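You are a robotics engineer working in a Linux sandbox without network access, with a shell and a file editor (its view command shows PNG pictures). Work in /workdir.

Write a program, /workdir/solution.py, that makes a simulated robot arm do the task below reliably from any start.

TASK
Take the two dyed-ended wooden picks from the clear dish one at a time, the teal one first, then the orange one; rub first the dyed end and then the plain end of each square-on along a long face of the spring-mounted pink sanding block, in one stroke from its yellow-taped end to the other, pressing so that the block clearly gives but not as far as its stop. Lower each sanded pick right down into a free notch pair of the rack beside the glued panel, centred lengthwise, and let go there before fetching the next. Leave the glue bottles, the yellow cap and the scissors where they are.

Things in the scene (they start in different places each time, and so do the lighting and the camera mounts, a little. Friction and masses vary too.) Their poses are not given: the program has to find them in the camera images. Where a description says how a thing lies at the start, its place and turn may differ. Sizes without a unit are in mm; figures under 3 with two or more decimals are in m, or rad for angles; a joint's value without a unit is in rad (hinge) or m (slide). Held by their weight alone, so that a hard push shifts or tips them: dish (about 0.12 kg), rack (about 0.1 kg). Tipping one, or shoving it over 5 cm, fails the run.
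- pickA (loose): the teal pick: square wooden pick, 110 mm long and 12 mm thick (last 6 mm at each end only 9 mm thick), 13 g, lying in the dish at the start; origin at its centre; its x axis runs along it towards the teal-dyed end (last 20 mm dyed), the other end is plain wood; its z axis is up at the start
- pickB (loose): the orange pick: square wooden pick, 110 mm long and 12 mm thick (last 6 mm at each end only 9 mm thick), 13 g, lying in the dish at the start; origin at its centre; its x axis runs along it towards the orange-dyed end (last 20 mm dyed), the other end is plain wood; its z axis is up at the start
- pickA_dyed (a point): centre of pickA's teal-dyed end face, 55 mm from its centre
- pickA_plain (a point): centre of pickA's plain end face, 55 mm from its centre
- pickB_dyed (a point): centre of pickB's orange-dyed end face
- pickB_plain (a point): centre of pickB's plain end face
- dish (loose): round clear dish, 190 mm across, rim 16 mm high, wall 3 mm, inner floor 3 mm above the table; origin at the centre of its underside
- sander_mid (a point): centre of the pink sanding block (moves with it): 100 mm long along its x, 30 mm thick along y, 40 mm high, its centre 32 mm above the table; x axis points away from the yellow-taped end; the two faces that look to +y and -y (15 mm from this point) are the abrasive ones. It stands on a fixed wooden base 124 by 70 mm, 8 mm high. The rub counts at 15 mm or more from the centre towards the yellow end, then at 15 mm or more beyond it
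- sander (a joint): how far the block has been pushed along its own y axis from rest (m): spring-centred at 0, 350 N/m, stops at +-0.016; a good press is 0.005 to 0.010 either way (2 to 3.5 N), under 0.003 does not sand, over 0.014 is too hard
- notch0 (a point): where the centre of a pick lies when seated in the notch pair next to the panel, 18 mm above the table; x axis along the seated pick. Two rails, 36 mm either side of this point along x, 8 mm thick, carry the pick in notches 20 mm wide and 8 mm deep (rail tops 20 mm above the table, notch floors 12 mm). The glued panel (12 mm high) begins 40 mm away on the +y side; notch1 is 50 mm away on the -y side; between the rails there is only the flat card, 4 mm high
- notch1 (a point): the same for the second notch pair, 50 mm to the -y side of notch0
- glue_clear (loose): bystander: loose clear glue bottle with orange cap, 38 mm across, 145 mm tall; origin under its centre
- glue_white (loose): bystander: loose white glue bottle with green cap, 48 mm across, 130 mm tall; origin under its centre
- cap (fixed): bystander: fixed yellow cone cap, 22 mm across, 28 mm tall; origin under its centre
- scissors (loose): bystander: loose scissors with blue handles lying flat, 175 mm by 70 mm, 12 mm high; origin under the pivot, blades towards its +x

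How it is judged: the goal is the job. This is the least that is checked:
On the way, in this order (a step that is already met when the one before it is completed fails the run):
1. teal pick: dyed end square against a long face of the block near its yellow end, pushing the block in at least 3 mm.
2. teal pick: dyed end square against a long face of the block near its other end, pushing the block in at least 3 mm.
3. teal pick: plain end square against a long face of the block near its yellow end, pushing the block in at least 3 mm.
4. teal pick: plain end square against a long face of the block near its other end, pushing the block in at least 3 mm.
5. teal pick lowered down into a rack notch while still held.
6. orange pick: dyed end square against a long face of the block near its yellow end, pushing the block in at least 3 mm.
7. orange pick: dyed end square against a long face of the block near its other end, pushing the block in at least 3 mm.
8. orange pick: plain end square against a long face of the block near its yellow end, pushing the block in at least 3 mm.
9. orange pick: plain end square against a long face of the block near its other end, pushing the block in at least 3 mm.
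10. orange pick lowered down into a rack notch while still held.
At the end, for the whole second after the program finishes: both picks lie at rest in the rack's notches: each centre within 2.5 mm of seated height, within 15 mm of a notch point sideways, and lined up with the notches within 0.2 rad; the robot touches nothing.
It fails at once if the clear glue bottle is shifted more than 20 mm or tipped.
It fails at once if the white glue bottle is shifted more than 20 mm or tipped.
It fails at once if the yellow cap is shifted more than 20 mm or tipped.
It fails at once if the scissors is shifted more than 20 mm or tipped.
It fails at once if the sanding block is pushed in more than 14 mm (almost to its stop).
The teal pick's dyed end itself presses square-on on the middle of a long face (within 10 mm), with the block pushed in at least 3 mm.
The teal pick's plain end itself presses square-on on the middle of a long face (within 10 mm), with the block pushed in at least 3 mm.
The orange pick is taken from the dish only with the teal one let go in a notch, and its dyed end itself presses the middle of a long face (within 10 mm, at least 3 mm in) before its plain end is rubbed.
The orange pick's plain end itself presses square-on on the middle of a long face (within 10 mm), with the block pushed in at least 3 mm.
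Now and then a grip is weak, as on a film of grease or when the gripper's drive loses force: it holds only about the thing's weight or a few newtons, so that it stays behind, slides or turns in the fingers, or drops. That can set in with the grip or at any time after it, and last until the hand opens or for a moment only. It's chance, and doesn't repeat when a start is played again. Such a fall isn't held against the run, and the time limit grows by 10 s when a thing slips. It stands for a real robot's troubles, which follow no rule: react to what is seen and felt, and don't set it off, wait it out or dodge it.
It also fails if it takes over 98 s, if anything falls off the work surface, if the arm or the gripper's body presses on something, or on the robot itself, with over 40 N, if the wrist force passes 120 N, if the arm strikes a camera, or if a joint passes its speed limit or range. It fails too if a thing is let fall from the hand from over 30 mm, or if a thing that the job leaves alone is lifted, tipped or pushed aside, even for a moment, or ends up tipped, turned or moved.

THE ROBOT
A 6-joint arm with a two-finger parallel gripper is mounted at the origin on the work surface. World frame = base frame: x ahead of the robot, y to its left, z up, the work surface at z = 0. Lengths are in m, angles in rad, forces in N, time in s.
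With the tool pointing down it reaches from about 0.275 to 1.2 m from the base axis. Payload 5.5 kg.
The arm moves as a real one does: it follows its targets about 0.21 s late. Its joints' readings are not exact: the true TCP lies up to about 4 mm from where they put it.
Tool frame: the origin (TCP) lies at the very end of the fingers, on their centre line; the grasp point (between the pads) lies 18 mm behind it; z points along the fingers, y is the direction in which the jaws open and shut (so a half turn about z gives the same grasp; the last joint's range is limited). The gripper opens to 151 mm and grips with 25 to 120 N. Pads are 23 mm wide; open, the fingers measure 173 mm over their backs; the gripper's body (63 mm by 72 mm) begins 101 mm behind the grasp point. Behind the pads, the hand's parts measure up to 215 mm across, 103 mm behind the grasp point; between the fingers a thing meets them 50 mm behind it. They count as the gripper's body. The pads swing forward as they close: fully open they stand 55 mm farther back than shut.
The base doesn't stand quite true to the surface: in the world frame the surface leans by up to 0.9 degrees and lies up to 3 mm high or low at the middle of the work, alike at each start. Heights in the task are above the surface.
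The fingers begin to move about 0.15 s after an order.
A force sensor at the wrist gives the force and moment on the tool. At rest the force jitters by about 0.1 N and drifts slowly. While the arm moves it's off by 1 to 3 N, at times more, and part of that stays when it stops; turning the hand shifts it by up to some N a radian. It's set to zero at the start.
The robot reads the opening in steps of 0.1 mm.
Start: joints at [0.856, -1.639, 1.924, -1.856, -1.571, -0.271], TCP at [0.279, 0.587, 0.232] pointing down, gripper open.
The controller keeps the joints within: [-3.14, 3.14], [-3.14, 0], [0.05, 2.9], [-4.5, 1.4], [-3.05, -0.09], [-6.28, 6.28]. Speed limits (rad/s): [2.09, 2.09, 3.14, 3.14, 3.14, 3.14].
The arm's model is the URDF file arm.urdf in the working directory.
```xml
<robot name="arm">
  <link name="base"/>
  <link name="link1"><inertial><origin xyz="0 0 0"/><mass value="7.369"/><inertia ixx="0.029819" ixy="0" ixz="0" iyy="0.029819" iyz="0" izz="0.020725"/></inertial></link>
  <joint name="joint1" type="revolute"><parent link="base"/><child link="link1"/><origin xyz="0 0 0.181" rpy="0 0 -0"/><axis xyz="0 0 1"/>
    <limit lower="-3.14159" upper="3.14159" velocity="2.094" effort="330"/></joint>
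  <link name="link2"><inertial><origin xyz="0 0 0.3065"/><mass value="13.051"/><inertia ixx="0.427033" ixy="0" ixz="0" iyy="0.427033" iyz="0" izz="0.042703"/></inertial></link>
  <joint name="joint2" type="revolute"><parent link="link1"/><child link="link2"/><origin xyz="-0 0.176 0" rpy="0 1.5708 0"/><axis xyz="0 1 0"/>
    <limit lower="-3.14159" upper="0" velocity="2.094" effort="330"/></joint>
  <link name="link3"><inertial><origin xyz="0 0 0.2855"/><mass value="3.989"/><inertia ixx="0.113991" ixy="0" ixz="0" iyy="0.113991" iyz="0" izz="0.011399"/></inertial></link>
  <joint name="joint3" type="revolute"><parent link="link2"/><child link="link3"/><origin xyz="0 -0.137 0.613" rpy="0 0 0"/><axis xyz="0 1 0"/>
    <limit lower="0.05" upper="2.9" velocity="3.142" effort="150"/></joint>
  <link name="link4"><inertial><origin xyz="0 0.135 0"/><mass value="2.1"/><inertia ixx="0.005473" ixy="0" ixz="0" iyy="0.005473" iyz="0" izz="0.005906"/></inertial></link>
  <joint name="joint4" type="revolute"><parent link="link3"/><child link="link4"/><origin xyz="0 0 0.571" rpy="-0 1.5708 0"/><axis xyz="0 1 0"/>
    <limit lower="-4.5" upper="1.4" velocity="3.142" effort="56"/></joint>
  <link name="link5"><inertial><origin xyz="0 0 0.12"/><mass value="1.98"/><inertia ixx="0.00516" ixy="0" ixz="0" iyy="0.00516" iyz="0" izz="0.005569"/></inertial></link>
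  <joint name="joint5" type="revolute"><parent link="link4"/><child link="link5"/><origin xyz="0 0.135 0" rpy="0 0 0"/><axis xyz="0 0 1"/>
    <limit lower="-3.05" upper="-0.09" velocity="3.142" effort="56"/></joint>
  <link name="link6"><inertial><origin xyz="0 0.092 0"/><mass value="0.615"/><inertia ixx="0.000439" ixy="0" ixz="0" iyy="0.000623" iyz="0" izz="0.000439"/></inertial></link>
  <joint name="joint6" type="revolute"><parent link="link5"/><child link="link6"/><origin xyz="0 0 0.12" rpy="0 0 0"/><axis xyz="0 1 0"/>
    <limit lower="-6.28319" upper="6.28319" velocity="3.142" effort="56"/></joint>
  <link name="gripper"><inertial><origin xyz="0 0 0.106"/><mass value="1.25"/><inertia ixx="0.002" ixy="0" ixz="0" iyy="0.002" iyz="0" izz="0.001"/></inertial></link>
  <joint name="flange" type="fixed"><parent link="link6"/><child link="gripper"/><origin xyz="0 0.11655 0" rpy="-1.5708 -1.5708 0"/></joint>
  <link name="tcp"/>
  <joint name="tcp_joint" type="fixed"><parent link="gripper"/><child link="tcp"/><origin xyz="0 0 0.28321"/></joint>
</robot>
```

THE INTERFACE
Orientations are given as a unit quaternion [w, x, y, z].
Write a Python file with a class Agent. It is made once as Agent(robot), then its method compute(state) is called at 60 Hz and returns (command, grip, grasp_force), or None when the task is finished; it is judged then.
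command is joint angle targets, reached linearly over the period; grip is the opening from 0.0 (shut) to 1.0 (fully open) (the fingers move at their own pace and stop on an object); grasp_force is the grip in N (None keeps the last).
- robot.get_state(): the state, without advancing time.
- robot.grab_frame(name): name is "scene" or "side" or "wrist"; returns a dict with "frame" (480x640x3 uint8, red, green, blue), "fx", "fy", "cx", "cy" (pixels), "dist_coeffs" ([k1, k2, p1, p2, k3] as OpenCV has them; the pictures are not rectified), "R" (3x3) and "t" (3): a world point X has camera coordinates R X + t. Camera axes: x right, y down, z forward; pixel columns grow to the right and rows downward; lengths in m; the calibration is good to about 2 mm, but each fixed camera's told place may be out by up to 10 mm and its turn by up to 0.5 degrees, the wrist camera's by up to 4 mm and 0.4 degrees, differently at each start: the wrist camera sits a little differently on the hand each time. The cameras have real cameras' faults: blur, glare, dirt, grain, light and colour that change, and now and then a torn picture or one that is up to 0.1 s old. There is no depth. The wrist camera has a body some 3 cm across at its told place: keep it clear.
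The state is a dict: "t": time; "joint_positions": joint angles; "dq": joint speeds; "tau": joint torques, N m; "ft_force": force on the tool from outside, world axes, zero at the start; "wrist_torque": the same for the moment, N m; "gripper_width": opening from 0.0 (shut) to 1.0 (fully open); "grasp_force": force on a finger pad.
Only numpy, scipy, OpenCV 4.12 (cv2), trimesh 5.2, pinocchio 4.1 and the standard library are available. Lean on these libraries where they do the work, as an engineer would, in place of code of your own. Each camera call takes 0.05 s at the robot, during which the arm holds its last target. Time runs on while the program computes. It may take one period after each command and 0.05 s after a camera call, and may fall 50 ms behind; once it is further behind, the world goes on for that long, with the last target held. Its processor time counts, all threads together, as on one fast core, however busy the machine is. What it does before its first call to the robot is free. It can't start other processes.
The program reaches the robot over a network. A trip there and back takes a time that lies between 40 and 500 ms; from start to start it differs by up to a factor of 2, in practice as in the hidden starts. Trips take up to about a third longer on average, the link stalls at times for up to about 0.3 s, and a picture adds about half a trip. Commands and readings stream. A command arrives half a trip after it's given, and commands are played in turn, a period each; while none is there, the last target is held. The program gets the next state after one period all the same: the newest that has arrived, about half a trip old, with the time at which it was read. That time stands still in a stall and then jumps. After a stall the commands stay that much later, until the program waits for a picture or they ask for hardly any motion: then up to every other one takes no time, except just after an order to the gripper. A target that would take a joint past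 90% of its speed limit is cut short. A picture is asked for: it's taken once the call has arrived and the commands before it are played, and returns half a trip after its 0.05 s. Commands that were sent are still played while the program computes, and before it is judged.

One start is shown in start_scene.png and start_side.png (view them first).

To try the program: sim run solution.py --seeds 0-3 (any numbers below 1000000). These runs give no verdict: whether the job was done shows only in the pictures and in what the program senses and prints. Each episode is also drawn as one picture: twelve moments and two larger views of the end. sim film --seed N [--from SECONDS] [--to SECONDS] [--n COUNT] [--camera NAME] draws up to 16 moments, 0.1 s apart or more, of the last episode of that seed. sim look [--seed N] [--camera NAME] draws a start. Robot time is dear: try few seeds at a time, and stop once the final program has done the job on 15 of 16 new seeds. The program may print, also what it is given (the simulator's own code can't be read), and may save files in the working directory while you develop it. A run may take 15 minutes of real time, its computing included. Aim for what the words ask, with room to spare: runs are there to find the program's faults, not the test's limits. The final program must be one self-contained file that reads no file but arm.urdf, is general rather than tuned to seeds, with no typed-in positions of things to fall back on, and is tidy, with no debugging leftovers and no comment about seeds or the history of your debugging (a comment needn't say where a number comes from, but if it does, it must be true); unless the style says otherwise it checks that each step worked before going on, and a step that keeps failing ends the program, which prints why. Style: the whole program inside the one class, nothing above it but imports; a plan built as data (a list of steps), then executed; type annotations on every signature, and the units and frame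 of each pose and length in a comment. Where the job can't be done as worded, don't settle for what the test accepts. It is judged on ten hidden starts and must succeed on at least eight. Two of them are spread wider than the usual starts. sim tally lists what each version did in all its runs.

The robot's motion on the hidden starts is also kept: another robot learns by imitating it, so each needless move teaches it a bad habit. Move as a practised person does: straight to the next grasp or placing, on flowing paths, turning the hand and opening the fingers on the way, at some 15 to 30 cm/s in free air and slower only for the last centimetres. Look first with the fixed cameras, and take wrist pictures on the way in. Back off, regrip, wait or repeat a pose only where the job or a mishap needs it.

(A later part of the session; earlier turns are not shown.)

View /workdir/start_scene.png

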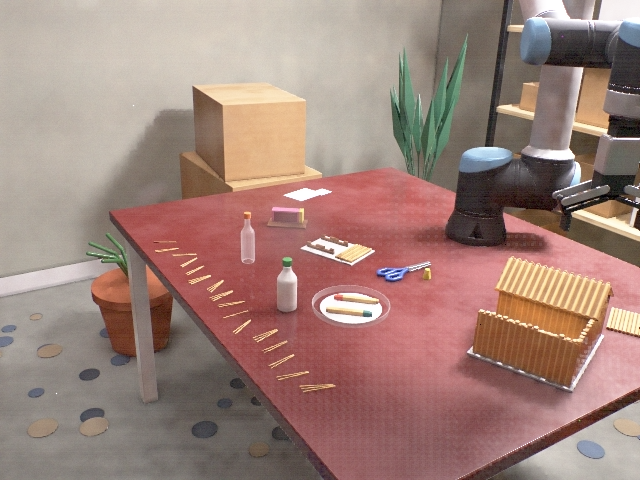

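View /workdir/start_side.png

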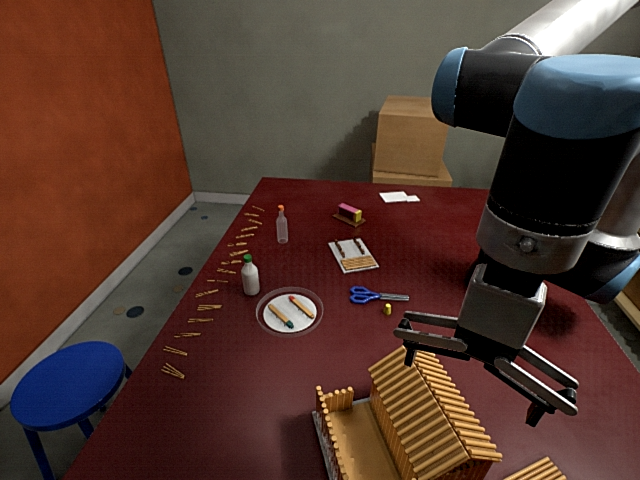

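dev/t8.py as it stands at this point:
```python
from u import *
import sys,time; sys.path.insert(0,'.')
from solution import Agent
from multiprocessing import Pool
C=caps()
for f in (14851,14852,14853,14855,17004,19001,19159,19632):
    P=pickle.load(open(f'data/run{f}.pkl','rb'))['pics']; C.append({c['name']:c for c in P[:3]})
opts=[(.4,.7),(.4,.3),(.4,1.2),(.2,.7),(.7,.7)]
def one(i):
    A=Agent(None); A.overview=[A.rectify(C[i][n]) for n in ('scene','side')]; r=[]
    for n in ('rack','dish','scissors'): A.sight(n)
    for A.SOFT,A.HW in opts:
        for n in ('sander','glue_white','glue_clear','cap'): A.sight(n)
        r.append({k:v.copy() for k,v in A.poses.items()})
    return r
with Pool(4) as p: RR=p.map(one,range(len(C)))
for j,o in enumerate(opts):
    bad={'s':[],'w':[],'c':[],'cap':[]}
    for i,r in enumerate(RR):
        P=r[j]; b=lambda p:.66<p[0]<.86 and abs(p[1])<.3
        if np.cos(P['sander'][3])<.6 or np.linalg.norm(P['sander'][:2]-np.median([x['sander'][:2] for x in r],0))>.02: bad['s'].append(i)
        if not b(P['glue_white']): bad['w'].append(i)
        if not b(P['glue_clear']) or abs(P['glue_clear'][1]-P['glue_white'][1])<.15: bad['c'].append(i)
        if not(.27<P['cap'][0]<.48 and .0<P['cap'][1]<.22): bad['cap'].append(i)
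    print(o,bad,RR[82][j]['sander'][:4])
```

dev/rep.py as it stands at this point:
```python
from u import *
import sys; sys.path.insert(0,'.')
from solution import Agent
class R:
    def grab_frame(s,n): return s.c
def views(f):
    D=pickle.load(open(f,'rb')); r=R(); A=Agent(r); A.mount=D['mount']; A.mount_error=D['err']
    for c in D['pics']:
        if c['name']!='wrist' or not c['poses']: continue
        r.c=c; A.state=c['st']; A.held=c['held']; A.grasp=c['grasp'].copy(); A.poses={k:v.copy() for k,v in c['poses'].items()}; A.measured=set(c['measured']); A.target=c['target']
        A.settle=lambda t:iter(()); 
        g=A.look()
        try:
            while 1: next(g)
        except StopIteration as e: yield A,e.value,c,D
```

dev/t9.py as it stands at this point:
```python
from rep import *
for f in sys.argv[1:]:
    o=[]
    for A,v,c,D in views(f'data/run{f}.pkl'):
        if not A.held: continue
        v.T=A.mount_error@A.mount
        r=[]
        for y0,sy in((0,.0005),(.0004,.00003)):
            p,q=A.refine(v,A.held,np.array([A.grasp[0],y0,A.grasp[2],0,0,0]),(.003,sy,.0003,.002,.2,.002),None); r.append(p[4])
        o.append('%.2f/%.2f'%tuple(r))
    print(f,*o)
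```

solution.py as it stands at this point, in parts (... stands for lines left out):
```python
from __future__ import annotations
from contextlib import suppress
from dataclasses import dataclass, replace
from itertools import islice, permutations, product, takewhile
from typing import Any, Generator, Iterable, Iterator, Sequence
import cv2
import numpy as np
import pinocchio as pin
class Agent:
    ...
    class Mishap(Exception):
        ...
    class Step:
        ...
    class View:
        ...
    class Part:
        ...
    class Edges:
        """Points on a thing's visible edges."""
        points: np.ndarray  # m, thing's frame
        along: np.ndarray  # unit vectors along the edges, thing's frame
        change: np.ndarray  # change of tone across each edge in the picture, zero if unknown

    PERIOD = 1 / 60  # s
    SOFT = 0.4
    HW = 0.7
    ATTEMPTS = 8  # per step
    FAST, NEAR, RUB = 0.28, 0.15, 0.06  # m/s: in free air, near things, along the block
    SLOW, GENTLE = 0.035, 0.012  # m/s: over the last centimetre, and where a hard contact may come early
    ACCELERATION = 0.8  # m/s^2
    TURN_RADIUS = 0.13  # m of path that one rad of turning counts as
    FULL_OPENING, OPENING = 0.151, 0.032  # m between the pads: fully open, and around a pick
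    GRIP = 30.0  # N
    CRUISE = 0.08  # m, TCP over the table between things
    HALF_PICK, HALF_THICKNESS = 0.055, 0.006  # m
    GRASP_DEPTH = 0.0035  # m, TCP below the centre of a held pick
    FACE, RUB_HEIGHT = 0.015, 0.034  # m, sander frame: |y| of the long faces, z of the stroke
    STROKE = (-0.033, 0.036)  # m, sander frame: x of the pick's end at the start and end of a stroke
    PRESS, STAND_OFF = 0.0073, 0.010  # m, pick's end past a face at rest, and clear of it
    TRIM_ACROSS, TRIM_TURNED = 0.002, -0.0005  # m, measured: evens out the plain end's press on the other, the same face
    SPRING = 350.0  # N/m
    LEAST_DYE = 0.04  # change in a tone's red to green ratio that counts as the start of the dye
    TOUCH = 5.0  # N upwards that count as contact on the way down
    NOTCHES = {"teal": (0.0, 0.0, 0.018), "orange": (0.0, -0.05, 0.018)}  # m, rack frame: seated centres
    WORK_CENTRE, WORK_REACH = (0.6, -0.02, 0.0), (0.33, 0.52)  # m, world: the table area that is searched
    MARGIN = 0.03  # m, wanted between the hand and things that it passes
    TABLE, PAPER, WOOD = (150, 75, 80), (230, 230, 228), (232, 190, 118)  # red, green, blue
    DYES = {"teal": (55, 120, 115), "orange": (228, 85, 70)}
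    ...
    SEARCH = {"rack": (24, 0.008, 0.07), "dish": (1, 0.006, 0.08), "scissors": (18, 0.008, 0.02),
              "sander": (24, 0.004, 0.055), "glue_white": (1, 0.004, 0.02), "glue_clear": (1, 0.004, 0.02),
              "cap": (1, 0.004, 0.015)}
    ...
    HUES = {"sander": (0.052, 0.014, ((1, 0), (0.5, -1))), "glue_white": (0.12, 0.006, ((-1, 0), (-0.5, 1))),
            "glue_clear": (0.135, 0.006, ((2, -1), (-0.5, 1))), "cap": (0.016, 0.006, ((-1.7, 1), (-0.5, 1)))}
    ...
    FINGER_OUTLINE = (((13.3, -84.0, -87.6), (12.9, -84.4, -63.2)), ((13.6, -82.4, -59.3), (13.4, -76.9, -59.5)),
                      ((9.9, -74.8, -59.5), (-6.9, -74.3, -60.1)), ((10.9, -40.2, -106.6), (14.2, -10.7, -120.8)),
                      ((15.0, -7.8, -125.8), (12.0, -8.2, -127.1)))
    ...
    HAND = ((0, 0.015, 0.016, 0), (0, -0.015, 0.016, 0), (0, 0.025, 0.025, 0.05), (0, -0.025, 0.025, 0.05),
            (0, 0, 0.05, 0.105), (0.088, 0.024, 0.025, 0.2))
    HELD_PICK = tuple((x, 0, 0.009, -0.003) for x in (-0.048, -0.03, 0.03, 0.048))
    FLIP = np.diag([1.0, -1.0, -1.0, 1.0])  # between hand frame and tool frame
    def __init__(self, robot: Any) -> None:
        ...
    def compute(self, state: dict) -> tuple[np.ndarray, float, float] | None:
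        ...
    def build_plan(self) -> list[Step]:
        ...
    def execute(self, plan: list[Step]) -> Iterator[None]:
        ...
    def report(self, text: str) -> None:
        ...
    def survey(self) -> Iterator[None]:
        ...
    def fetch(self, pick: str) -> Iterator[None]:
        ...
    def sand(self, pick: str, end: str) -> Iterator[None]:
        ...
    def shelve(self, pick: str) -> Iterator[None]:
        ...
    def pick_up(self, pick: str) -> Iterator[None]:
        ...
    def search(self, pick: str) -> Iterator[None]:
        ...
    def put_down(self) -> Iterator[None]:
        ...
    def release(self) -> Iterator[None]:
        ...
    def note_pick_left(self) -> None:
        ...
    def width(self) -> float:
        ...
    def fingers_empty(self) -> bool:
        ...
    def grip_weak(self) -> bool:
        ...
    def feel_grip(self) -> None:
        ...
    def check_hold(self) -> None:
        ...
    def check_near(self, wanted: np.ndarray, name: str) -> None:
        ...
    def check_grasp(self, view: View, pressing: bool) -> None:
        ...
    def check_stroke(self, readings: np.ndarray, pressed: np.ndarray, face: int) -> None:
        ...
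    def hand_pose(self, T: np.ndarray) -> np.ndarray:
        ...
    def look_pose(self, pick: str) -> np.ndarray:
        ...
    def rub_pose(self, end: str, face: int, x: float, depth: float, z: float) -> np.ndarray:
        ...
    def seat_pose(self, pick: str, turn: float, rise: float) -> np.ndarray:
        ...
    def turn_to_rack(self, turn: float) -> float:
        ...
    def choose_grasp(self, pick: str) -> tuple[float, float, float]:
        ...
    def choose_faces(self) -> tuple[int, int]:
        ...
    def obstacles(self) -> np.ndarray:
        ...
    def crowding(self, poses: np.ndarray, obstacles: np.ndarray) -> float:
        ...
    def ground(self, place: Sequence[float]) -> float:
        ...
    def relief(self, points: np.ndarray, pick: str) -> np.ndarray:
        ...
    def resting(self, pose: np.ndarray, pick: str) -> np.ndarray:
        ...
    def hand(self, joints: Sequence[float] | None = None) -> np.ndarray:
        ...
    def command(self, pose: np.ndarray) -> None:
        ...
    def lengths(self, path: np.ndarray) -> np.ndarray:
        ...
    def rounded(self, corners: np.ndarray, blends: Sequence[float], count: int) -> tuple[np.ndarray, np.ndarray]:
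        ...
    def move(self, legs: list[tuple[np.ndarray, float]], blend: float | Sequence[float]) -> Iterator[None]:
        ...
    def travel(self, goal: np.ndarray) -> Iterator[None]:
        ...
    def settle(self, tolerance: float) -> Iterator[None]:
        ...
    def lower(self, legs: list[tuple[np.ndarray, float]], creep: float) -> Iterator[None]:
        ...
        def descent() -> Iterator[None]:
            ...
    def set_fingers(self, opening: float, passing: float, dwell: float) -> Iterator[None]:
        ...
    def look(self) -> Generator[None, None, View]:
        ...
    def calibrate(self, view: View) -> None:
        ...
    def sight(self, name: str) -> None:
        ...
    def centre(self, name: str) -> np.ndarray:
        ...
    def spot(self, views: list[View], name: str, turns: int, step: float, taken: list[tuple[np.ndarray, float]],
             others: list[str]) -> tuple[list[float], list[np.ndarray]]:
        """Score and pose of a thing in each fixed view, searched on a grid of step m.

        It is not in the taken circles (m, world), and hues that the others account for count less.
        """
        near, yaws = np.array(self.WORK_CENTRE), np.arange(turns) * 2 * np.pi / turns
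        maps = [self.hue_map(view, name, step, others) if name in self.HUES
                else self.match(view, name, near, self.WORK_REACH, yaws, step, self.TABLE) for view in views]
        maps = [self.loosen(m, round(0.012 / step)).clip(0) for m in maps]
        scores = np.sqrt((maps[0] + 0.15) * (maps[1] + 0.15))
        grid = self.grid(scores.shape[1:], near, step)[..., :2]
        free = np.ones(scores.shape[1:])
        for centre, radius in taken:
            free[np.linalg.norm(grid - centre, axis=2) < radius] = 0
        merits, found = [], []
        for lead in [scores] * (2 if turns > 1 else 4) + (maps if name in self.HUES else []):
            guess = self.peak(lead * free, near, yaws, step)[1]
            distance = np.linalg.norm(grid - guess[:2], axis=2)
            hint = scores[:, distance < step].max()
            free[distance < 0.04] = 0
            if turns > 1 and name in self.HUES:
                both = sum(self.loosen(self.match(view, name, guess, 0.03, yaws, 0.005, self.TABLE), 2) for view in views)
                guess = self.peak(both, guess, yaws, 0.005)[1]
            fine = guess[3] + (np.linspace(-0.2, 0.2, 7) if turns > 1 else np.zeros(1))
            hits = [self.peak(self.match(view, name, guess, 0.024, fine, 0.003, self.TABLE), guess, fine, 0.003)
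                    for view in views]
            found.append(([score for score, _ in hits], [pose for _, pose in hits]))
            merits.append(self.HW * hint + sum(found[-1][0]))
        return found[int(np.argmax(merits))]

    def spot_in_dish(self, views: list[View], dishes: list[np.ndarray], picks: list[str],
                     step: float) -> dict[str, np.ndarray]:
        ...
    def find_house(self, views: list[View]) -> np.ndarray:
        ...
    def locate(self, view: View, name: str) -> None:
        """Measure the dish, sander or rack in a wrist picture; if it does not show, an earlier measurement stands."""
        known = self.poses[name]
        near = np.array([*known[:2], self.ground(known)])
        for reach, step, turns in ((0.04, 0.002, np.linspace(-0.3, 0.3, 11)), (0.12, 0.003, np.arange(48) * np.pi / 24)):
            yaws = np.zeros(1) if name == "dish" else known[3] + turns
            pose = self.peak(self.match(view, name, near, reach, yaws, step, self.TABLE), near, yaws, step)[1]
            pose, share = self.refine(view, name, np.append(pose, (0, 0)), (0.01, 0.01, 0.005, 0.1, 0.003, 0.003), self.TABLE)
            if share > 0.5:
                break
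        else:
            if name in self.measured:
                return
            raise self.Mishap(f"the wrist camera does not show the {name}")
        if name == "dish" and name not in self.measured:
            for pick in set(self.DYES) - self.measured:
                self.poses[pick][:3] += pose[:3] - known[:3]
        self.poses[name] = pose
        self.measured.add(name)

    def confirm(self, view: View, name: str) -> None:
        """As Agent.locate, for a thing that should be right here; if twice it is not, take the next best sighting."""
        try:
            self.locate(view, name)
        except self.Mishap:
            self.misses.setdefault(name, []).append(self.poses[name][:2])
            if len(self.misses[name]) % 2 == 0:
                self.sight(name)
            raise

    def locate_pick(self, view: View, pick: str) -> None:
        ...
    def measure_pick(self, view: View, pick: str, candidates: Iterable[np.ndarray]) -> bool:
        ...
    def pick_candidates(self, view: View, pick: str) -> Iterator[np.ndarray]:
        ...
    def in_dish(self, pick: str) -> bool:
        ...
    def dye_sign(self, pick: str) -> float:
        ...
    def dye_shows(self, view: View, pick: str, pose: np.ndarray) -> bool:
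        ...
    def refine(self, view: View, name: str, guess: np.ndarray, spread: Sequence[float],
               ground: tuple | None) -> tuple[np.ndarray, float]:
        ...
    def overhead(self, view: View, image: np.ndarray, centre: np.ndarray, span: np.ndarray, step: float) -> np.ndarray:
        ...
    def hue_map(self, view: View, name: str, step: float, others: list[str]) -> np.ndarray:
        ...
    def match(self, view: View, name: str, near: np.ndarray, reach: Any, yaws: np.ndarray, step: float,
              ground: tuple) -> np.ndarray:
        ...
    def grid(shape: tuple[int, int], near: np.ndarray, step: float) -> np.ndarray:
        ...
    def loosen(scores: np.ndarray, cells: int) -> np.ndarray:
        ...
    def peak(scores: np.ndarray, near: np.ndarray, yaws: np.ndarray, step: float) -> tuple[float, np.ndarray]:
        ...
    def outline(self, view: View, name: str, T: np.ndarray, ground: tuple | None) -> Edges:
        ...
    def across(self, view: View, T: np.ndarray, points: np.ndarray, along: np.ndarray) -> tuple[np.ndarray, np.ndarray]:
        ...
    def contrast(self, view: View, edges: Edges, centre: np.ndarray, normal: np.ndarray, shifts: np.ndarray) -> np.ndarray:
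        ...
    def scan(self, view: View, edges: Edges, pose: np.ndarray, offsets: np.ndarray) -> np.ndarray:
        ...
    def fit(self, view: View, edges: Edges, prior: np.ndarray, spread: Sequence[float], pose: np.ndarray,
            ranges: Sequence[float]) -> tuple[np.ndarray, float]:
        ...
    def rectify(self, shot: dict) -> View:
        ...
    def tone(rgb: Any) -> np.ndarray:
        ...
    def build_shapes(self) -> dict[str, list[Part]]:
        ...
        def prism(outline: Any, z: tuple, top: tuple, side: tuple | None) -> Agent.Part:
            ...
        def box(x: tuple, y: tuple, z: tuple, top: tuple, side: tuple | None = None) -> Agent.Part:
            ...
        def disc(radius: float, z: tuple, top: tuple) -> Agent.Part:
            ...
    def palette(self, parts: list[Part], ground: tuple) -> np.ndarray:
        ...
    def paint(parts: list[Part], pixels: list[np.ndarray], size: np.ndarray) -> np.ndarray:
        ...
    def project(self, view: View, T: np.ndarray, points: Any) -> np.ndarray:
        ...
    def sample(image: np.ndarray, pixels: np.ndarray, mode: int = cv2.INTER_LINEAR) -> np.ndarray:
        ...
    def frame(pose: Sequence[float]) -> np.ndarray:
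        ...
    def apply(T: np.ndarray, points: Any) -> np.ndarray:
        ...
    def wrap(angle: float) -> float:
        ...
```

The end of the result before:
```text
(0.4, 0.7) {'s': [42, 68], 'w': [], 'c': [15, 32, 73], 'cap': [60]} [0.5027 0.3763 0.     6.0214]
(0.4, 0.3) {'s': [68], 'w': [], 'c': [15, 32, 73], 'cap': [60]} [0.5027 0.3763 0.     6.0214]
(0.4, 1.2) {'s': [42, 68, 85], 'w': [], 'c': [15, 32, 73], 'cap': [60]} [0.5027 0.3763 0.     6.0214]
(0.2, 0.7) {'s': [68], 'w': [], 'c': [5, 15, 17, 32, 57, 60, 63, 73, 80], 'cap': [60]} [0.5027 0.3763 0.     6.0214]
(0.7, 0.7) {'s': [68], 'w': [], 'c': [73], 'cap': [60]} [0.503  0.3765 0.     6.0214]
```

```bash
cd /workdir; sed -i 's/opts=\[.*/opts=[(.4,.7),(.7,.7),(.7,.4),(.6,.5),(1.,.5)]/' dev/t8.py; cat >> dev/t8.py <<'E'
for i in (42,68,85): print(i,[r['sander'][[0,1,3]].round(3) for r in RR[i]])
print(RR[60][0]['cap'])
E
OMP_NUM_THREADS=1 python dev/t8.py
```

```text
(0.4, 0.7) {'s': [42, 68], 'w': [], 'c': [15, 32, 73], 'cap': [60]} [0.5027 0.3763 0.     6.0214]
(0.7, 0.7) {'s': [68], 'w': [], 'c': [73], 'cap': [60]} [0.503  0.3765 0.     6.0214]
(0.7, 0.4) {'s': [68], 'w': [], 'c': [73], 'cap': [60]} [0.503  0.3765 0.     6.0214]
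(0.6, 0.5) {'s': [68], 'w': [], 'c': [32, 73], 'cap': [60]} [0.503  0.3765 0.     6.0214]
(1.0, 0.5) {'s': [68], 'w': [], 'c': [73], 'cap': [21, 60]} [0.503  0.3765 0.     6.0214]
42 [array([0.499, 0.05 , 3.834]), array([0.473, 0.028, 0.707]), array([0.473, 0.028, 0.707]), array([0.473, 0.028, 0.707]), array([0.474, 0.027, 0.706])]
68 [array([0.561, 0.088, 3.493]), array([0.561, 0.088, 3.493]), array([0.561, 0.088, 3.493]), array([0.561, 0.088, 3.493]), array([0.561, 0.088, 3.493])]
85 [array([0.467, 0.071, 0.328]), array([0.467, 0.071, 0.328]), array([0.467, 0.071, 0.328]), array([0.467, 0.071, 0.328]), array([0.468, 0.071, 0.328])]
[0.262  0.0532 0.     0.     0.     0.    ]
```

```bash
cd /workdir; python - <<'E'
s=open('solution.py').read()
def R(a,b):
    global s
    assert s.count(a)==1,a
    s=s.replace(a,b)
def SEC(a,b,new):
    global s
    i=s.index(a); j=s.index(b,i); s=s[:i]+new+s[j:]
R("    SOFT = 0.4\n    HW = 0.7\n",""); R("self.HW * hint","0.5 * hint"); R("self.SOFT","0.7")
SEC("        for reach, step, turns in ((0.04","            if share > 0.5:",'''        close = np.linspace(-0.3, 0.3, 9)
        for reach, step, turns in ((0.04, 0.002, np.append(close, close + np.pi)),
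                                   (0.12, 0.003, np.arange(48) * np.pi / 24)):
            yaws = np.zeros(1) if name == "dish" else known[3] + turns
            pose = self.peak(self.match(view, name, near, reach, yaws, step, self.TABLE), near, yaws, step)[1]
            pose = np.append(pose, (0, 0))
            if name == "sander" and not self.tape_shows(view, pose):
                pose[3] += np.pi
            pose, share = self.refine(view, name, pose, (0.01, 0.01, 0.005, 0.1, 0.003, 0.003), self.TABLE)
''')
R("    def confirm(",'''    def tape_shows(self, view: View, pose: np.ndarray) -> bool:
        """Whether the sander at that pose is yellower at its taped end than at the other."""
        ends = [[(x, y, 0.052) for y in np.linspace(-0.008, 0.008, 9)] for x in (-0.044, 0.044)]  # m, sander frame
        taped, other = self.sample(view.colour, self.project(view, self.frame(pose), ends))[..., 2].mean(1)
        return bool(taped > other)

    def confirm(''')
open('solution.py','w').write(s)
E
cat > dev/t10.py <<'E'
from rep import *
from multiprocessing import Pool
import time
def one(f):
    out=[]; rng=np.random.default_rng(0)
    for A,v,c,D in views(f'data/run{f}.pkl'):
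        F=D['poses']; H=A.frame(c['target']); loc=lambda n:A.apply(np.linalg.inv(H),F[n][:3])
        if A.held:
            for n in ('sander','rack'):
                l=loc(n)
                if (n=='sander' and .05<l[0]<.11 and abs(l[1])<.07) or (n=='rack' and abs(l[0])<.04 and abs(l[1])<.08):
                    for flip in (0,np.pi):
                        A.measured.discard(n); A.poses[n]=F[n]+np.r_[rng.uniform(-.025,.025,2),0,flip+rng.uniform(-.2,.2),0,0]
                        try: A.locate(v,n); e=np.linalg.norm(A.poses[n][:3]-F[n][:3]); a=abs(A.wrap(A.poses[n][3]-F[n][3]))
                        except A.Mishap: e=a=9
                        out.append((n,f,round(e*1000,1),round(a,3)) if e>.0035 or a>.01 else 'ok')
        else:
            for p in A.DYES:
                if np.linalg.norm(A.poses[p][:2]-c['target'][:2])<.035:
                    try: A.locate_pick(v,p); out.append('ok')
                    except A.Mishap as e: out.append((f,str(e)))
    return out
fs=[12048,12049,20412,20413,20414,20415,4898,4899,8901,10709,12840,14851,14852,14855,17004,19001,19159,19632]
with Pool(4) as p: o=sum(p.map(one,fs),[])
print(o.count('ok'),[x for x in o if x!='ok'])
E
OMP_NUM_THREADS=1 python dev/t10.py
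```

```text
245 [(14852, 'the wrist camera does not show the teal pick'), (14852, 'the wrist camera does not show the orange pick')]
```

```bash
cd /workdir; sed -i 's/PRESS, STAND_OFF = 0.0073/PRESS, STAND_OFF = 0.0075/; s/0.002, -0.0005  #/0.002, 0.0002  #/' solution.py; sed -n 1,640p solution.py | head -c 29000; awk 'length>120{print FILENAME": "FNR}' solution.py | wc -l; wc solution.py
```

```text
from __future__ import annotations

from contextlib import suppress
from dataclasses import dataclass, replace
from itertools import islice, permutations, product, takewhile
from typing import Any, Generator, Iterable, Iterator, Sequence

import cv2
import numpy as np
import pinocchio as pin


class Agent:
    """Sands both ends of the teal pick, then of the orange one, and lays each in the rack.

    A pose is (x, y, z, yaw, pitch, roll) in m and rad, in the world frame unless said otherwise;
    angles left out are zero. The hand's pose is that of the hand frame: origin at the TCP, x as the
    tool's x (towards the wrist camera), z up the fingers. A pick is held with its dyed end towards
    the camera, which can then see whether it has moved in the fingers.
    """

    class Mishap(Exception):
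        """A step did not work."""

    @dataclass
    class Step:
        """One entry of the plan."""
        action: str  # name of the method that carries it out
        arguments: tuple = ()

    @dataclass
    class View:
        """A rectified picture and its camera."""
        colour: np.ndarray  # rows x columns x 3, see Agent.tone
        clear: np.ndarray  # rows x columns, 0 where the picture is not to be used
        K: np.ndarray  # 3x3 intrinsics, px
        T: np.ndarray  # 4x4, world to camera, m

    @dataclass
    class Part:
        """An upright convex prism of a thing."""
        corners: np.ndarray  # m, thing's frame: the top outline, then the bottom outline
        top: np.ndarray  # tone of the top
        side: np.ndarray  # tone of the sides

    @dataclass
    class Edges:
        """Points on a thing's visible edges."""
        points: np.ndarray  # m, thing's frame
        along: np.ndarray  # unit vectors along the edges, thing's frame
        change: np.ndarray  # change of tone across each edge in the picture, zero if unknown

    PERIOD = 1 / 60  # s
    ATTEMPTS = 8  # per step
    FAST, NEAR, RUB = 0.28, 0.15, 0.06  # m/s: in free air, near things, along the block
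    SLOW, GENTLE = 0.035, 0.012  # m/s: over the last centimetre, and where a hard contact may come early
    ACCELERATION = 0.8  # m/s^2
    TURN_RADIUS = 0.13  # m of path that one rad of turning counts as
    FULL_OPENING, OPENING = 0.151, 0.032  # m between the pads: fully open, and around a pick
    GRIP = 30.0  # N
    CRUISE = 0.08  # m, TCP over the table between things
    HALF_PICK, HALF_THICKNESS = 0.055, 0.006  # m
    GRASP_DEPTH = 0.0035  # m, TCP below the centre of a held pick
    FACE, RUB_HEIGHT = 0.015, 0.034  # m, sander frame: |y| of the long faces, z of the stroke
    STROKE = (-0.033, 0.036)  # m, sander frame: x of the pick's end at the start and end of a stroke
    PRESS, STAND_OFF = 0.0075, 0.010  # m, pick's end past a face at rest, and clear of it
    TRIM_ACROSS, TRIM_TURNED = 0.002, 0.0002  # m, measured: evens out the plain end's press on the other, the same face
    SPRING = 350.0  # N/m
    LEAST_DYE = 0.04  # change in a tone's red to green ratio that counts as the start of the dye
    TOUCH = 5.0  # N upwards that count as contact on the way down
    NOTCHES = {"teal": (0.0, 0.0, 0.018), "orange": (0.0, -0.05, 0.018)}  # m, rack frame: seated centres
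    WORK_CENTRE, WORK_REACH = (0.6, -0.02, 0.0), (0.33, 0.52)  # m, world: the table area that is searched
    MARGIN = 0.03  # m, wanted between the hand and things that it passes

    TABLE, PAPER, WOOD = (150, 75, 80), (230, 230, 228), (232, 190, 118)  # red, green, blue
    DYES = {"teal": (55, 120, 115), "orange": (228, 85, 70)}
    # For the fixed cameras, in order: yaws tried, step of the search (m), radius that the thing keeps to itself (m).
    SEARCH = {"rack": (24, 0.008, 0.07), "dish": (1, 0.006, 0.08), "scissors": (18, 0.008, 0.02),
              "sander": (24, 0.004, 0.055), "glue_white": (1, 0.004, 0.02), "glue_clear": (1, 0.004, 0.02),
              "cap": (1, 0.004, 0.015)}
    # Things with a hue of their own: its height over the table and its blur (m), and
    # weights on the two colour ratios of a tone that both give a positive sum for it.
    HUES = {"sander": (0.052, 0.014, ((1, 0), (0.5, -1))), "glue_white": (0.12, 0.006, ((-1, 0), (-0.5, 1))),
            "glue_clear": (0.135, 0.006, ((2, -1), (-0.5, 1))), "cap": (0.016, 0.006, ((-1.7, 1), (-0.5, 1)))}
    # Segments of the outline that one fully open finger shows the wrist camera: mm, tool frame.
    FINGER_OUTLINE = (((13.3, -84.0, -87.6), (12.9, -84.4, -63.2)), ((13.6, -82.4, -59.3), (13.4, -76.9, -59.5)),
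                      ((9.9, -74.8, -59.5), (-6.9, -74.3, -60.1)), ((10.9, -40.2, -106.6), (14.2, -10.7, -120.8)),
                      ((15.0, -7.8, -125.8), (12.0, -8.2, -127.1)))
    # The nearly shut hand and a held pick as upright cylinders: x, y, radius, bottom in m, hand frame.
    HAND = ((0, 0.015, 0.016, 0), (0, -0.015, 0.016, 0), (0, 0.025, 0.025, 0.05), (0, -0.025, 0.025, 0.05),
            (0, 0, 0.05, 0.105), (0.088, 0.024, 0.025, 0.2))
    HELD_PICK = tuple((x, 0, 0.009, -0.003) for x in (-0.048, -0.03, 0.03, 0.048))
    FLIP = np.diag([1.0, -1.0, -1.0, 1.0])  # between hand frame and tool frame

    def __init__(self, robot: Any) -> None:
        cv2.setNumThreads(1)
        self.robot = robot
        self.model = pin.buildModelFromUrdf("arm.urdf")
        self.data = self.model.createData()
        self.tcp = self.model.getFrameId("tcp")
        self.shapes = self.build_shapes()
        self.state: dict = {}
        self.joints = np.zeros(6)  # rad, the last command
        self.target = np.zeros(5)  # hand pose of the last command
        self.opening = self.FULL_OPENING  # m, as ordered
        self.mount = np.eye(4)  # m, hand frame to wrist camera, as told
        self.mount_error = np.eye(4)  # m, told wrist camera to true wrist camera
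        self.poses: dict[str, np.ndarray] = {}  # pose of each thing, origin on the table under it (picks: centre)
        self.overview: list[Agent.View] = []  # the fixed cameras' pictures of the start
        self.misses: dict[str, list[np.ndarray]] = {}  # m, world: where the wrist camera did not find each thing
        self.measured: set[str] = set()  # things whose pose comes from the wrist camera
        self.house = np.zeros((0, 4))  # cylinders as in Agent.obstacles
        self.held: str | None = None  # the pick in the fingers
        self.grasp = np.zeros(3)  # m, hand frame: centre of the held pick
        self.grasp_width = 0.0  # m between the pads just after they closed on it
        self.grip_failed = False  # whether the pads have since been felt to lose force or to shift
        self.last_held = np.eye(4)  # m, world: the hand frame when the fingers were last apart
        self.slipped = False  # whether the held pick is not, or no longer, square and centred in the fingers
        self.lost: dict[str, int] = {}  # picks that are not where they were thought to be: failed searches
        self.faces = (1, -1)  # sides of the block (sign of its y) for the dyed and the plain end
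        self.extra_press = 0.0  # m, added to PRESS after a stroke that was felt to be too light
        self.stroke_in_doubt = False  # whether the last stroke only counts if the pick is seen not to have moved
        self.program = self.execute(self.build_plan())

    def compute(self, state: dict) -> tuple[np.ndarray, float, float] | None:
        self.state = state
        self.feel_grip()
        try:
            next(self.program)
        except StopIteration:
            return None
        return self.joints, self.opening / self.FULL_OPENING, self.GRIP

    # ---------------------------------------------------------------- plan

    def build_plan(self) -> list[Step]:
        plan = [self.Step("survey")]
        for pick in self.DYES:
            plan += [self.Step("fetch", (pick,)), self.Step("sand", (pick, "dyed")),
                     self.Step("sand", (pick, "plain")), self.Step("shelve", (pick,))]
        return plan

    def execute(self, plan: list[Step]) -> Iterator[None]:
        """Carry out the steps in turn, trying again after a mishap."""
        self.joints = np.array(self.state["joint_positions"])
        hand = self.hand()
        self.target = np.array([*hand[:3, 3], np.arctan2(hand[1, 0], hand[0, 0]), 0.0])
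        index, failures = 0, [0] * len(plan)
        while index < len(plan):
            step = plan[index]
            try:
                yield from getattr(self, step.action)(*step.arguments)
                index += 1
            except self.Mishap as mishap:
                label = " ".join((step.action, *step.arguments))
                self.report(f"{label}: {mishap}")
                failures[index] += 1
                if failures[index] == self.ATTEMPTS:
                    self.report(f"giving up, since '{label}' has failed {self.ATTEMPTS} times")
                    return
                if self.stroke_in_doubt and (self.slipped or not self.held):
                    index, self.stroke_in_doubt = index - 1, False
                yield
        self.report("both picks are sanded and lie in the rack")

    def report(self, text: str) -> None:
        print(f"{self.state['t']:5.1f} s: {text}")

    # ---------------------------------------------------------------- steps

    def survey(self) -> Iterator[None]:
        """Find everything roughly with the fixed cameras, and calibrate the wrist camera on the fingers."""
        self.overview = [self.rectify(self.robot.grab_frame(name)) for name in ("scene", "side")]
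        self.calibrate(self.rectify(self.robot.grab_frame("wrist")))
        for name in self.SEARCH:
            self.sight(name)
        self.house = self.find_house(self.overview)
        yield

    def fetch(self, pick: str) -> Iterator[None]:
        """Get the pick square and centred in the fingers, from wherever it is."""
        for _ in range(3):
            if self.held and self.slipped:
                yield from self.put_down()
            if not self.held:
                yield from self.pick_up(pick)
            if not self.slipped:
                return
        raise self.Mishap("no square grip on the pick")

    def sand(self, pick: str, end: str) -> Iterator[None]:
        """Rub one end of the pick along a long face of the block, starting at the yellow end."""
        yield from self.fetch(pick)
        if end == "dyed":
            self.faces = self.choose_faces()
        face, (start, finish) = self.faces[end == "plain"], self.STROKE
        over = (end, face, start, -self.STAND_OFF, self.CRUISE - 0.005)
        yield from self.travel(self.rub_pose(*over))
        view = yield from self.look()
        self.check_grasp(view, pressing=True)
        if end == "dyed":  # the block is on the camera's side of the fingers
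            self.confirm(view, "sander")
            self.check_near(self.rub_pose(*over), "sander")
        press = self.PRESS + self.extra_press
        if end == "plain":
            press += self.TRIM_TURNED if face == self.faces[0] else self.TRIM_ACROSS
        ready, pressed, through, clear = (self.rub_pose(end, face, x, depth, self.RUB_HEIGHT) for x, depth in (
            (start, -self.STAND_OFF), (start, press), (finish, press), (finish, -self.STAND_OFF)))
        readings = []
        for _ in self.move([(ready, self.NEAR), (pressed, self.SLOW), (through, self.RUB), (clear, 0.045)], 0.005):
            readings.append((self.hand()[:3, 3], self.state["ft_force"]))
            yield
        self.check_stroke(np.array(readings), pressed, face)

    def shelve(self, pick: str) -> Iterator[None]:
        """Lower the pick into its notch pair until it bears on the rails, let go, and see that it lies there."""
        yield from self.fetch(pick)
        turn = min((0.0, np.pi), key=self.turn_to_rack)
        yield from self.travel(self.seat_pose(pick, turn, 0.05))
        view = yield from self.look()
        self.check_grasp(view, pressing=False)
        self.confirm(view, "rack")
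        self.check_near(self.seat_pose(pick, turn, 0.05), "rack")
        above, low, seated = (self.seat_pose(pick, turn, rise) for rise in (0.03, 0.009, 0.0))
        last_speed = self.GENTLE * (0.7 if self.grip_failed else 1.5)
        yield from self.lower([(above, self.NEAR), (low, self.NEAR), (seated, last_speed)], 0.004)
        short = self.target[2] - seated[2]
        yield from self.release()
        if short > 0.003:
            raise self.Mishap("the pick met the rack too early to be sure that it went right down")
        yield from self.travel(self.seat_pose(pick, turn, 0.06))
        for _ in range(2):
            view = yield from self.look()
            if self.measure_pick(view, pick, [self.poses[pick]]):
                break
        else:
            raise self.Mishap("the pick is not where it was let go")
        lying = np.linalg.inv(self.frame(self.poses["rack"])) @ self.frame(self.poses[pick])
        along, aside = lying[:2, 3] - self.NOTCHES[pick][:2]
        if abs(along) > 0.008 or abs(aside) + 0.036 * abs(lying[1, 0]) > 0.007:
            raise self.Mishap("the pick does not lie in its notches")
        self.report(f"{pick} pick seated, {along * 1000:+.1f} mm along and {aside * 1000:+.1f} mm across its notches")

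    # ---------------------------------------------------------------- parts of steps

    def pick_up(self, pick: str) -> Iterator[None]:
        """Go to the lying pick, look at it, and close the fingers on it."""
        self.opening = self.OPENING
        if pick in self.lost:
            yield from self.search(pick)
        yield from self.travel(self.look_pose(pick))
        view = yield from self.look()
        self.locate_pick(view, pick)
        self.check_near(self.look_pose(pick), f"{pick} pick")
        for other in set(self.DYES) - self.measured:
            self.measure_pick(view, other, islice(self.pick_candidates(view, other), 1))
        lying = self.frame(self.poses[pick])
        along, depth, opening = self.choose_grasp(pick)
        self.opening = opening
        above, low, down = (self.hand_pose(lying @ self.frame((along, 0, rise - depth, 0))) for rise in (0.04, 0.012, 0))
        last_speed = self.SLOW if self.in_dish(pick) else self.GENTLE
        yield from self.lower([(above, self.FAST), (low, self.NEAR), (down, last_speed)], 0.0)
        centre = self.apply(np.linalg.inv(self.frame(self.target)), lying[:3, 3])
        if centre[2] < -0.003:
            self.lost[pick] = 0
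            raise self.Mishap("the fingers met something on the way down")
        yield from self.set_fingers(0.0, 0.0135, 0.06)
        if self.grip_weak():
            self.report("the grip is weak: closing the fingers anew")
            yield from self.set_fingers(opening, 0.018, 0.06)
            yield from self.set_fingers(0.0, 0.0135, 0.06)
        self.held, self.grasp, self.grasp_width = pick, centre * (1, 0, 1), self.width()
        self.grip_failed, self.extra_press = False, 0.0
        self.slipped = bool(abs(along) > 0.005 or centre[2] < 0.001 or abs(self.poses[pick][4]) > 0.11)
        self.check_hold()

    def search(self, pick: str) -> Iterator[None]:
        """Look for a lost pick from higher up; when that has failed, ask the fixed cameras where to look."""
        if self.lost[pick] > 1:
            views = [self.rectify(self.robot.grab_frame(name)) for name in ("scene", "side")]
            scores, poses = self.spot(views, pick, 24, 0.005, [], [])
            self.poses[pick] = np.append(poses[int(np.argmax(scores))], (0, 0)) + (0, 0, self.HALF_THICKNESS, 0, 0, 0)
        place = self.poses[pick]
        back = (-0.07, -0.13, -0.02)[self.lost[pick] % 3]  # m, so that a new try has a new view
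        yield from self.travel(self.hand_pose(
            self.frame((*place[:2], self.ground(place) + 0.14, self.target[3])) @ self.frame((back, 0, 0, 0))))
        view = yield from self.look()
        self.locate_pick(view, pick)

    def put_down(self) -> Iterator[None]:
        """Lay the held pick on the nearest free piece of table, so that it can be gripped anew."""
        poses = self.poses
        circles = np.array([(*self.apply(self.frame(poses[name]), (x, y, 0))[:2], radius) for name, x, y, radius in (
            ("dish", 0, 0, 0.095), ("rack", 0, 0.012, 0.11), ("sander", 0.03, 0, 0.047), ("sander", -0.03, 0, 0.047),
            ("scissors", -0.05, 0, 0.14), ("cap", 0, 0, 0.02), ("glue_white", 0, 0, 0.05), ("glue_clear", 0, 0, 0.05))]
            + self.house[:, :3].tolist())
        spots = self.target[:2] + np.mgrid[-0.3:0.3:0.015, -0.3:0.3:0.015].reshape(2, -1).T
        spots = spots[(np.abs(spots - self.WORK_CENTRE[:2]) < np.subtract(self.WORK_REACH, (0.13, 0.05))).all(1)]
        axis = self.frame(self.target)[:2, 0]
        room = np.min([np.linalg.norm(spots[:, None] + x * axis - circles[:, :2], axis=2) - circles[:, 2]
                       for x in (-0.06, 0, 0.06)], axis=(0, 2))
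        spot = spots[np.argmin(np.linalg.norm(spots - self.target[:2], axis=1) + 20 * (0.025 - room).clip(0))]
        floor = self.ground(spot) + self.HALF_THICKNESS - self.grasp[2]
        above, low, down = (np.array([*spot, floor + rise, self.target[3], 0]) for rise in (0.06, 0.011, 0.001))
        yield from self.travel(above)
        yield from self.lower([(low, self.NEAR), (down, self.GENTLE)], 0.0)
        yield from self.release()

    def release(self) -> Iterator[None]:
        self.note_pick_left()
        yield from self.set_fingers(self.OPENING, 0.016, 0.0)

    def note_pick_left(self) -> None:
        """Record that the pick has left the fingers, and expect it under the place where it did."""
        hand = self.last_held
        pose = np.array([*self.apply(hand, self.grasp), np.arctan2(hand[1, 0], hand[0, 0])])
        self.poses[self.held] = self.resting(pose, self.held)
        self.measured.discard(self.held)
        self.held, self.slipped = None, False

    # ---------------------------------------------------------------- checks

    def width(self) -> float:
        """The gap between the pads (m) as last read."""
        return self.state["gripper_width"] * self.FULL_OPENING

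    def fingers_empty(self) -> bool:
        return self.held is not None and self.width() < 0.004

    def grip_weak(self) -> bool:
        return self.state["grasp_force"] < self.GRIP / 3

    def feel_grip(self) -> None:
        """Keep track of the grip at every reading. The pads sink in deeper when the pick slides to their tips."""
        if self.width() > 0.007:
            self.last_held = self.hand()
        if self.held and (self.grip_weak() or abs(self.width() - self.grasp_width) > 0.0006):
            self.grip_failed = True

    def check_hold(self) -> None:
        """Raise if the fingers have shut on nothing."""
        if self.fingers_empty():
            self.note_pick_left()
            raise self.Mishap("the pick is not in the fingers")

    def check_near(self, wanted: np.ndarray, name: str) -> None:
        """Raise if the picture was taken far from the hand pose that it should have been taken from."""
        if np.linalg.norm(wanted[:2] - self.target[:2]) > 0.04 or abs(wanted[3] - self.target[3]) > 0.5:
            raise self.Mishap(f"the {name} lies otherwise than expected")

    def check_grasp(self, view: View, pressing: bool) -> None:
        """Measure the held pick in a wrist picture; raise if the grip is unfit to press, or else to place, with."""
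        view = replace(view, T=self.mount_error @ self.mount)
        x = np.arange(0.013, 0.055, 0.0005)  # m, hand frame
        top = [[(along, aside, self.grasp[2] + self.HALF_THICKNESS) for aside in (-0.003, 0, 0.003)] for along in x]
        redness = self.sample(view.colour, self.project(view, np.eye(4), top))[..., 1].mean(1)
        step = self.dye_sign(self.held) * np.convolve(redness, np.repeat((1 / 8, -1 / 8), 8), "valid")
        guess = np.array([x[step.argmax() + 8] - 0.035, 0, self.grasp[2], 0, 0, 0])  # the dye starts at x = 35 mm
        pose = self.refine(view, self.held, guess, (0.001, 0.0005, 0.0003, 0.002, 0.1, 0.002), None)[0]
        seen, strict = step.max() > self.LEAST_DYE, self.stroke_in_doubt or self.extra_press > 0
        tolerance = 0.002 if strict else 0.004 if pressing else 0.012  # m along the pick
        moved = not seen or abs(pose[0] - self.grasp[0]) > tolerance or abs(pose[4]) > 0.13
        self.grasp[0] = pose[0] if seen else 0.0
        if not moved:
            self.stroke_in_doubt = False
        if moved or (pressing and self.grip_failed):
            self.slipped = True
            raise self.Mishap("the pick has moved in the fingers" if moved else "the grip has given way")

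    def check_stroke(self, readings: np.ndarray, pressed: np.ndarray, face: int) -> None:
        """Raise if the block was not felt to give. Readings: TCP (m) and force (N), world; pressed: hand pose."""
        axes = self.frame(self.poses["sander"])[:3, :3]
        along, out, _ = ((readings[:, 0] - pressed[:3]) @ axes * (1, face, 1)).T
        force = face * readings[:, 1] @ axes[:, 1]
        give = (force - force[(out > self.PRESS + 0.004) & (along < 0.01)].mean()) / self.SPRING
        rubbing = give[out < 0.001]
        thirds = [part.mean() for part in np.array_split(rubbing, 3)] if len(rubbing) >= 3 else [0.0]
        self.report(f"{self.held} pick rubbed, the block felt to give {np.mean(thirds) * 1000:.1f} mm")
        if np.mean(thirds) < 0.0035:
            self.extra_press = min(self.extra_press + 0.0015, 0.003)
            raise self.Mishap("the block was not felt to give")
        self.stroke_in_doubt, self.extra_press = bool(min(thirds) < 0.0055 or self.grip_failed), 0.0

    # ---------------------------------------------------------------- where the hand goes

    def hand_pose(self, T: np.ndarray) -> np.ndarray:
        """Hand pose of the hand frame T (4x4, m, world), its yaw the shortest turn that the last joint allows."""
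        shortest = self.wrap(np.arctan2(T[1, 0], T[0, 0]) - self.target[3])
        swing = np.arctan2(T[1, 3], T[0, 3]) - np.arctan2(self.target[1], self.target[0])
        turns = shortest + np.array([0, -2 * np.pi, 2 * np.pi])
        last_joint = np.abs(self.joints[5] + swing - turns)
        barred = (last_joint > 4.7) & (np.abs(swing - turns) > 0.7)
        turn = turns[np.argmin(np.abs(turns) + 0.03 * last_joint + 100 * barred)]
        return np.array([*T[:3, 3], self.target[3] + turn, -np.arcsin(T[2, 0])])

    def look_pose(self, pick: str) -> np.ndarray:
        """Hand pose over the lying pick from which the wrist camera sees all of it."""
        return self.hand_pose(self.frame(self.poses[pick][:4]) @ self.frame((-0.025, 0, 0.075, 0)))

    def rub_pose(self, end: str, face: int, x: float, depth: float, z: float) -> np.ndarray:
        """Hand pose with that end of the pick at x, z and depth past the face at rest (m, sander frame)."""
        yaw = (-face if end == "dyed" else face) * np.pi / 2
        pick = self.frame((x, face * (self.FACE + self.HALF_PICK - depth), z, yaw))
        return self.hand_pose(self.frame(self.poses["sander"]) @ pick @ self.frame((*-self.grasp, 0)))

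    def seat_pose(self, pick: str, turn: float, rise: float) -> np.ndarray:
        """Hand pose with the pick rise m over its seat, turned by turn rad from the rack's x axis."""
        seat = self.frame(self.poses["rack"]) @ self.frame((*self.NOTCHES[pick], turn))
        return self.hand_pose(seat @ self.frame((*((0, 0, rise) - self.grasp), 0)))

    def turn_to_rack(self, turn: float) -> float:
        """How far (rad) the hand must turn to lie at turn rad to the rack's x axis."""
        return abs(self.hand_pose(self.frame(self.poses["rack"]) @ self.frame((0, 0, 0, turn)))[3] - self.target[3])

    def choose_grasp(self, pick: str) -> tuple[float, float, float]:
        """Place along the pick, TCP depth under its axis and opening (m) that keep the fingers off other things."""
        lying, costs = self.frame(self.poses[pick]), {}
        for along, opening in product((0, 0.012, -0.012, 0.025, -0.025, 0.04, -0.04), (self.OPENING, 0.02)):
            tips = self.apply(lying, [(along + x, side * (opening / 2 + y), 0) for x in np.linspace(-0.013, 0.013, 10)
                                      for y in np.linspace(-0.001, 0.012, 6) for side in (1, -1)])
            depth = min((tips[:, 2] - self.relief(tips, pick)).min() - 0.001, self.GRASP_DEPTH)
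            cost = 10 * (self.GRASP_DEPTH - depth) + abs(along) + 0.005 * (opening < self.OPENING)
            costs[along, max(depth, -0.002), opening] = cost
        return min(costs, key=costs.get)

    def choose_faces(self) -> tuple[int, int]:
        """The faces for the two ends that leave the hand room and take the least travel and turning."""
        costs, obstacles = {}, self.obstacles()
        for faces in product((1, -1), repeat=2):
            strokes = [np.array([self.rub_pose(end, face, x, depth, self.RUB_HEIGHT)
                                 for x in np.linspace(*self.STROKE, 6) for depth in (-self.STAND_OFF, self.PRESS)])
                       for end, face in zip(("dyed", "plain"), faces)]
            travel = self.lengths(np.array([self.target, strokes[0][0]])).sum() + 0.15 * (faces[0] == faces[1])
            costs[faces] = travel + sum(self.crowding(stroke, obstacles) for stroke in strokes)
        return min(costs, key=costs.get)

    def obstacles(self) -> np.ndarray:
        """What stands higher than the rack, but for the sander, as cylinders: x, y, radius, top in m, world."""
        rows = [(*self.poses[name][:2], radius, self.ground(self.poses[name]) + height) for name, radius, height in (
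            ("glue_white", 0.024, 0.13), ("glue_clear", 0.019, 0.145), ("cap", 0.011, 0.028))]
        for pick in set(self.DYES) - {self.held}:
            points = self.apply(self.frame(self.poses[pick]), [(x, 0, 0.006) for x in np.linspace(-0.05, 0.05, 6)])
            rows += [(x, y, 0.006, z) for x, y, z in points]
        return np.vstack([rows, self.house])

    def crowding(self, poses: np.ndarray, obstacles: np.ndarray) -> float:
        """Penalty, in m of extra path, for coming within MARGIN of an obstacle at any of the hand poses."""
        body = np.array(self.HAND + (self.HELD_PICK if self.held else ()))
        centres = (poses[:, :1] + 1j * poses[:, 1:2]) + np.exp(1j * poses[:, 3:4]) * (body[:, 0] + 1j * body[:, 1])
        beside = np.abs(centres[..., None] - obstacles[:, 0] - 1j * obstacles[:, 1]) - body[:, 2:3] - obstacles[:, 2]
        over = (poses[:, 2:3] + body[:, 3])[..., None] - obstacles[:, 3]
        room = np.maximum(beside, 2 * over + 0.01).min((1, 2))
        lack = np.maximum(self.MARGIN - room, 0) / self.MARGIN
        return float(lack.max() ** 2 + (lack ** 2).mean())

    def ground(self, place: Sequence[float]) -> float:
        """Height of the table (m, world) under place (m, world), from the things measured so far."""
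        known = np.array([self.poses[name][:3] for name in self.measured - set(self.DYES)]).reshape(-1, 3)
        if not len(known):
            return 0.0
        weights = 1 / (np.linalg.norm(known[:, :2] - place[:2], axis=1) + 0.02) ** 3
        return float(np.average(known[:, 2], weights=weights))

    def relief(self, points: np.ndarray, pick: str) -> np.ndarray:
        """Height (m, world) of what lies under the points (m, world), leaving out that pick."""
        heights = np.full(len(points), self.ground(points.mean(0)))
        for name in ({"dish", "rack", "sander", "scissors"} | self.measured) - {pick}:
            local = self.apply(np.linalg.inv(self.frame(self.poses[name][:4])), points)[:, :2]
            base = self.poses[name][2] if name in self.measured else self.ground(self.poses[name])
            if name == "dish":
                radius = np.linalg.norm(local, axis=1)
                tops = [(radius < 0.096, 0.003), ((radius > 0.091) & (radius < 0.096), 0.016)]
            else:
                tops = [(((local >= part.corners.min(0)[:2]) & (local <= part.corners.max(0)[:2])).all(1),
                         part.corners[0, 2]) for part in self.shapes[name]]
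            for inside, top in tops:
                heights[inside] = np.maximum(heights[inside], base + top)
        return heights

    def resting(self, pose: np.ndarray, pick: str) -> np.ndarray:
        """The pick's pose with the height and pitch at which it would rest there."""
        x = np.linspace(-0.05, 0.05, 41)
        heights = self.relief(self.apply(self.frame(pose[:4]), np.outer(x, (1, 0, 0))), pick)
        slopes = np.array(sorted(np.linspace(-0.6, 0.6, 121), key=abs))
        centres = (heights - np.outer(slopes, x)).max(1)
        best = int(np.argmin(centres + 0.002 * np.abs(slopes)))
        return np.array([*pose[:2], centres[best] + self.HALF_THICKNESS, pose[3], -np.arctan(slopes[best]), 0.0])

    # ---------------------------------------------------------------- motion

    def hand(self, joints: Sequence[11
 1085  8025 66480 solution.py
```

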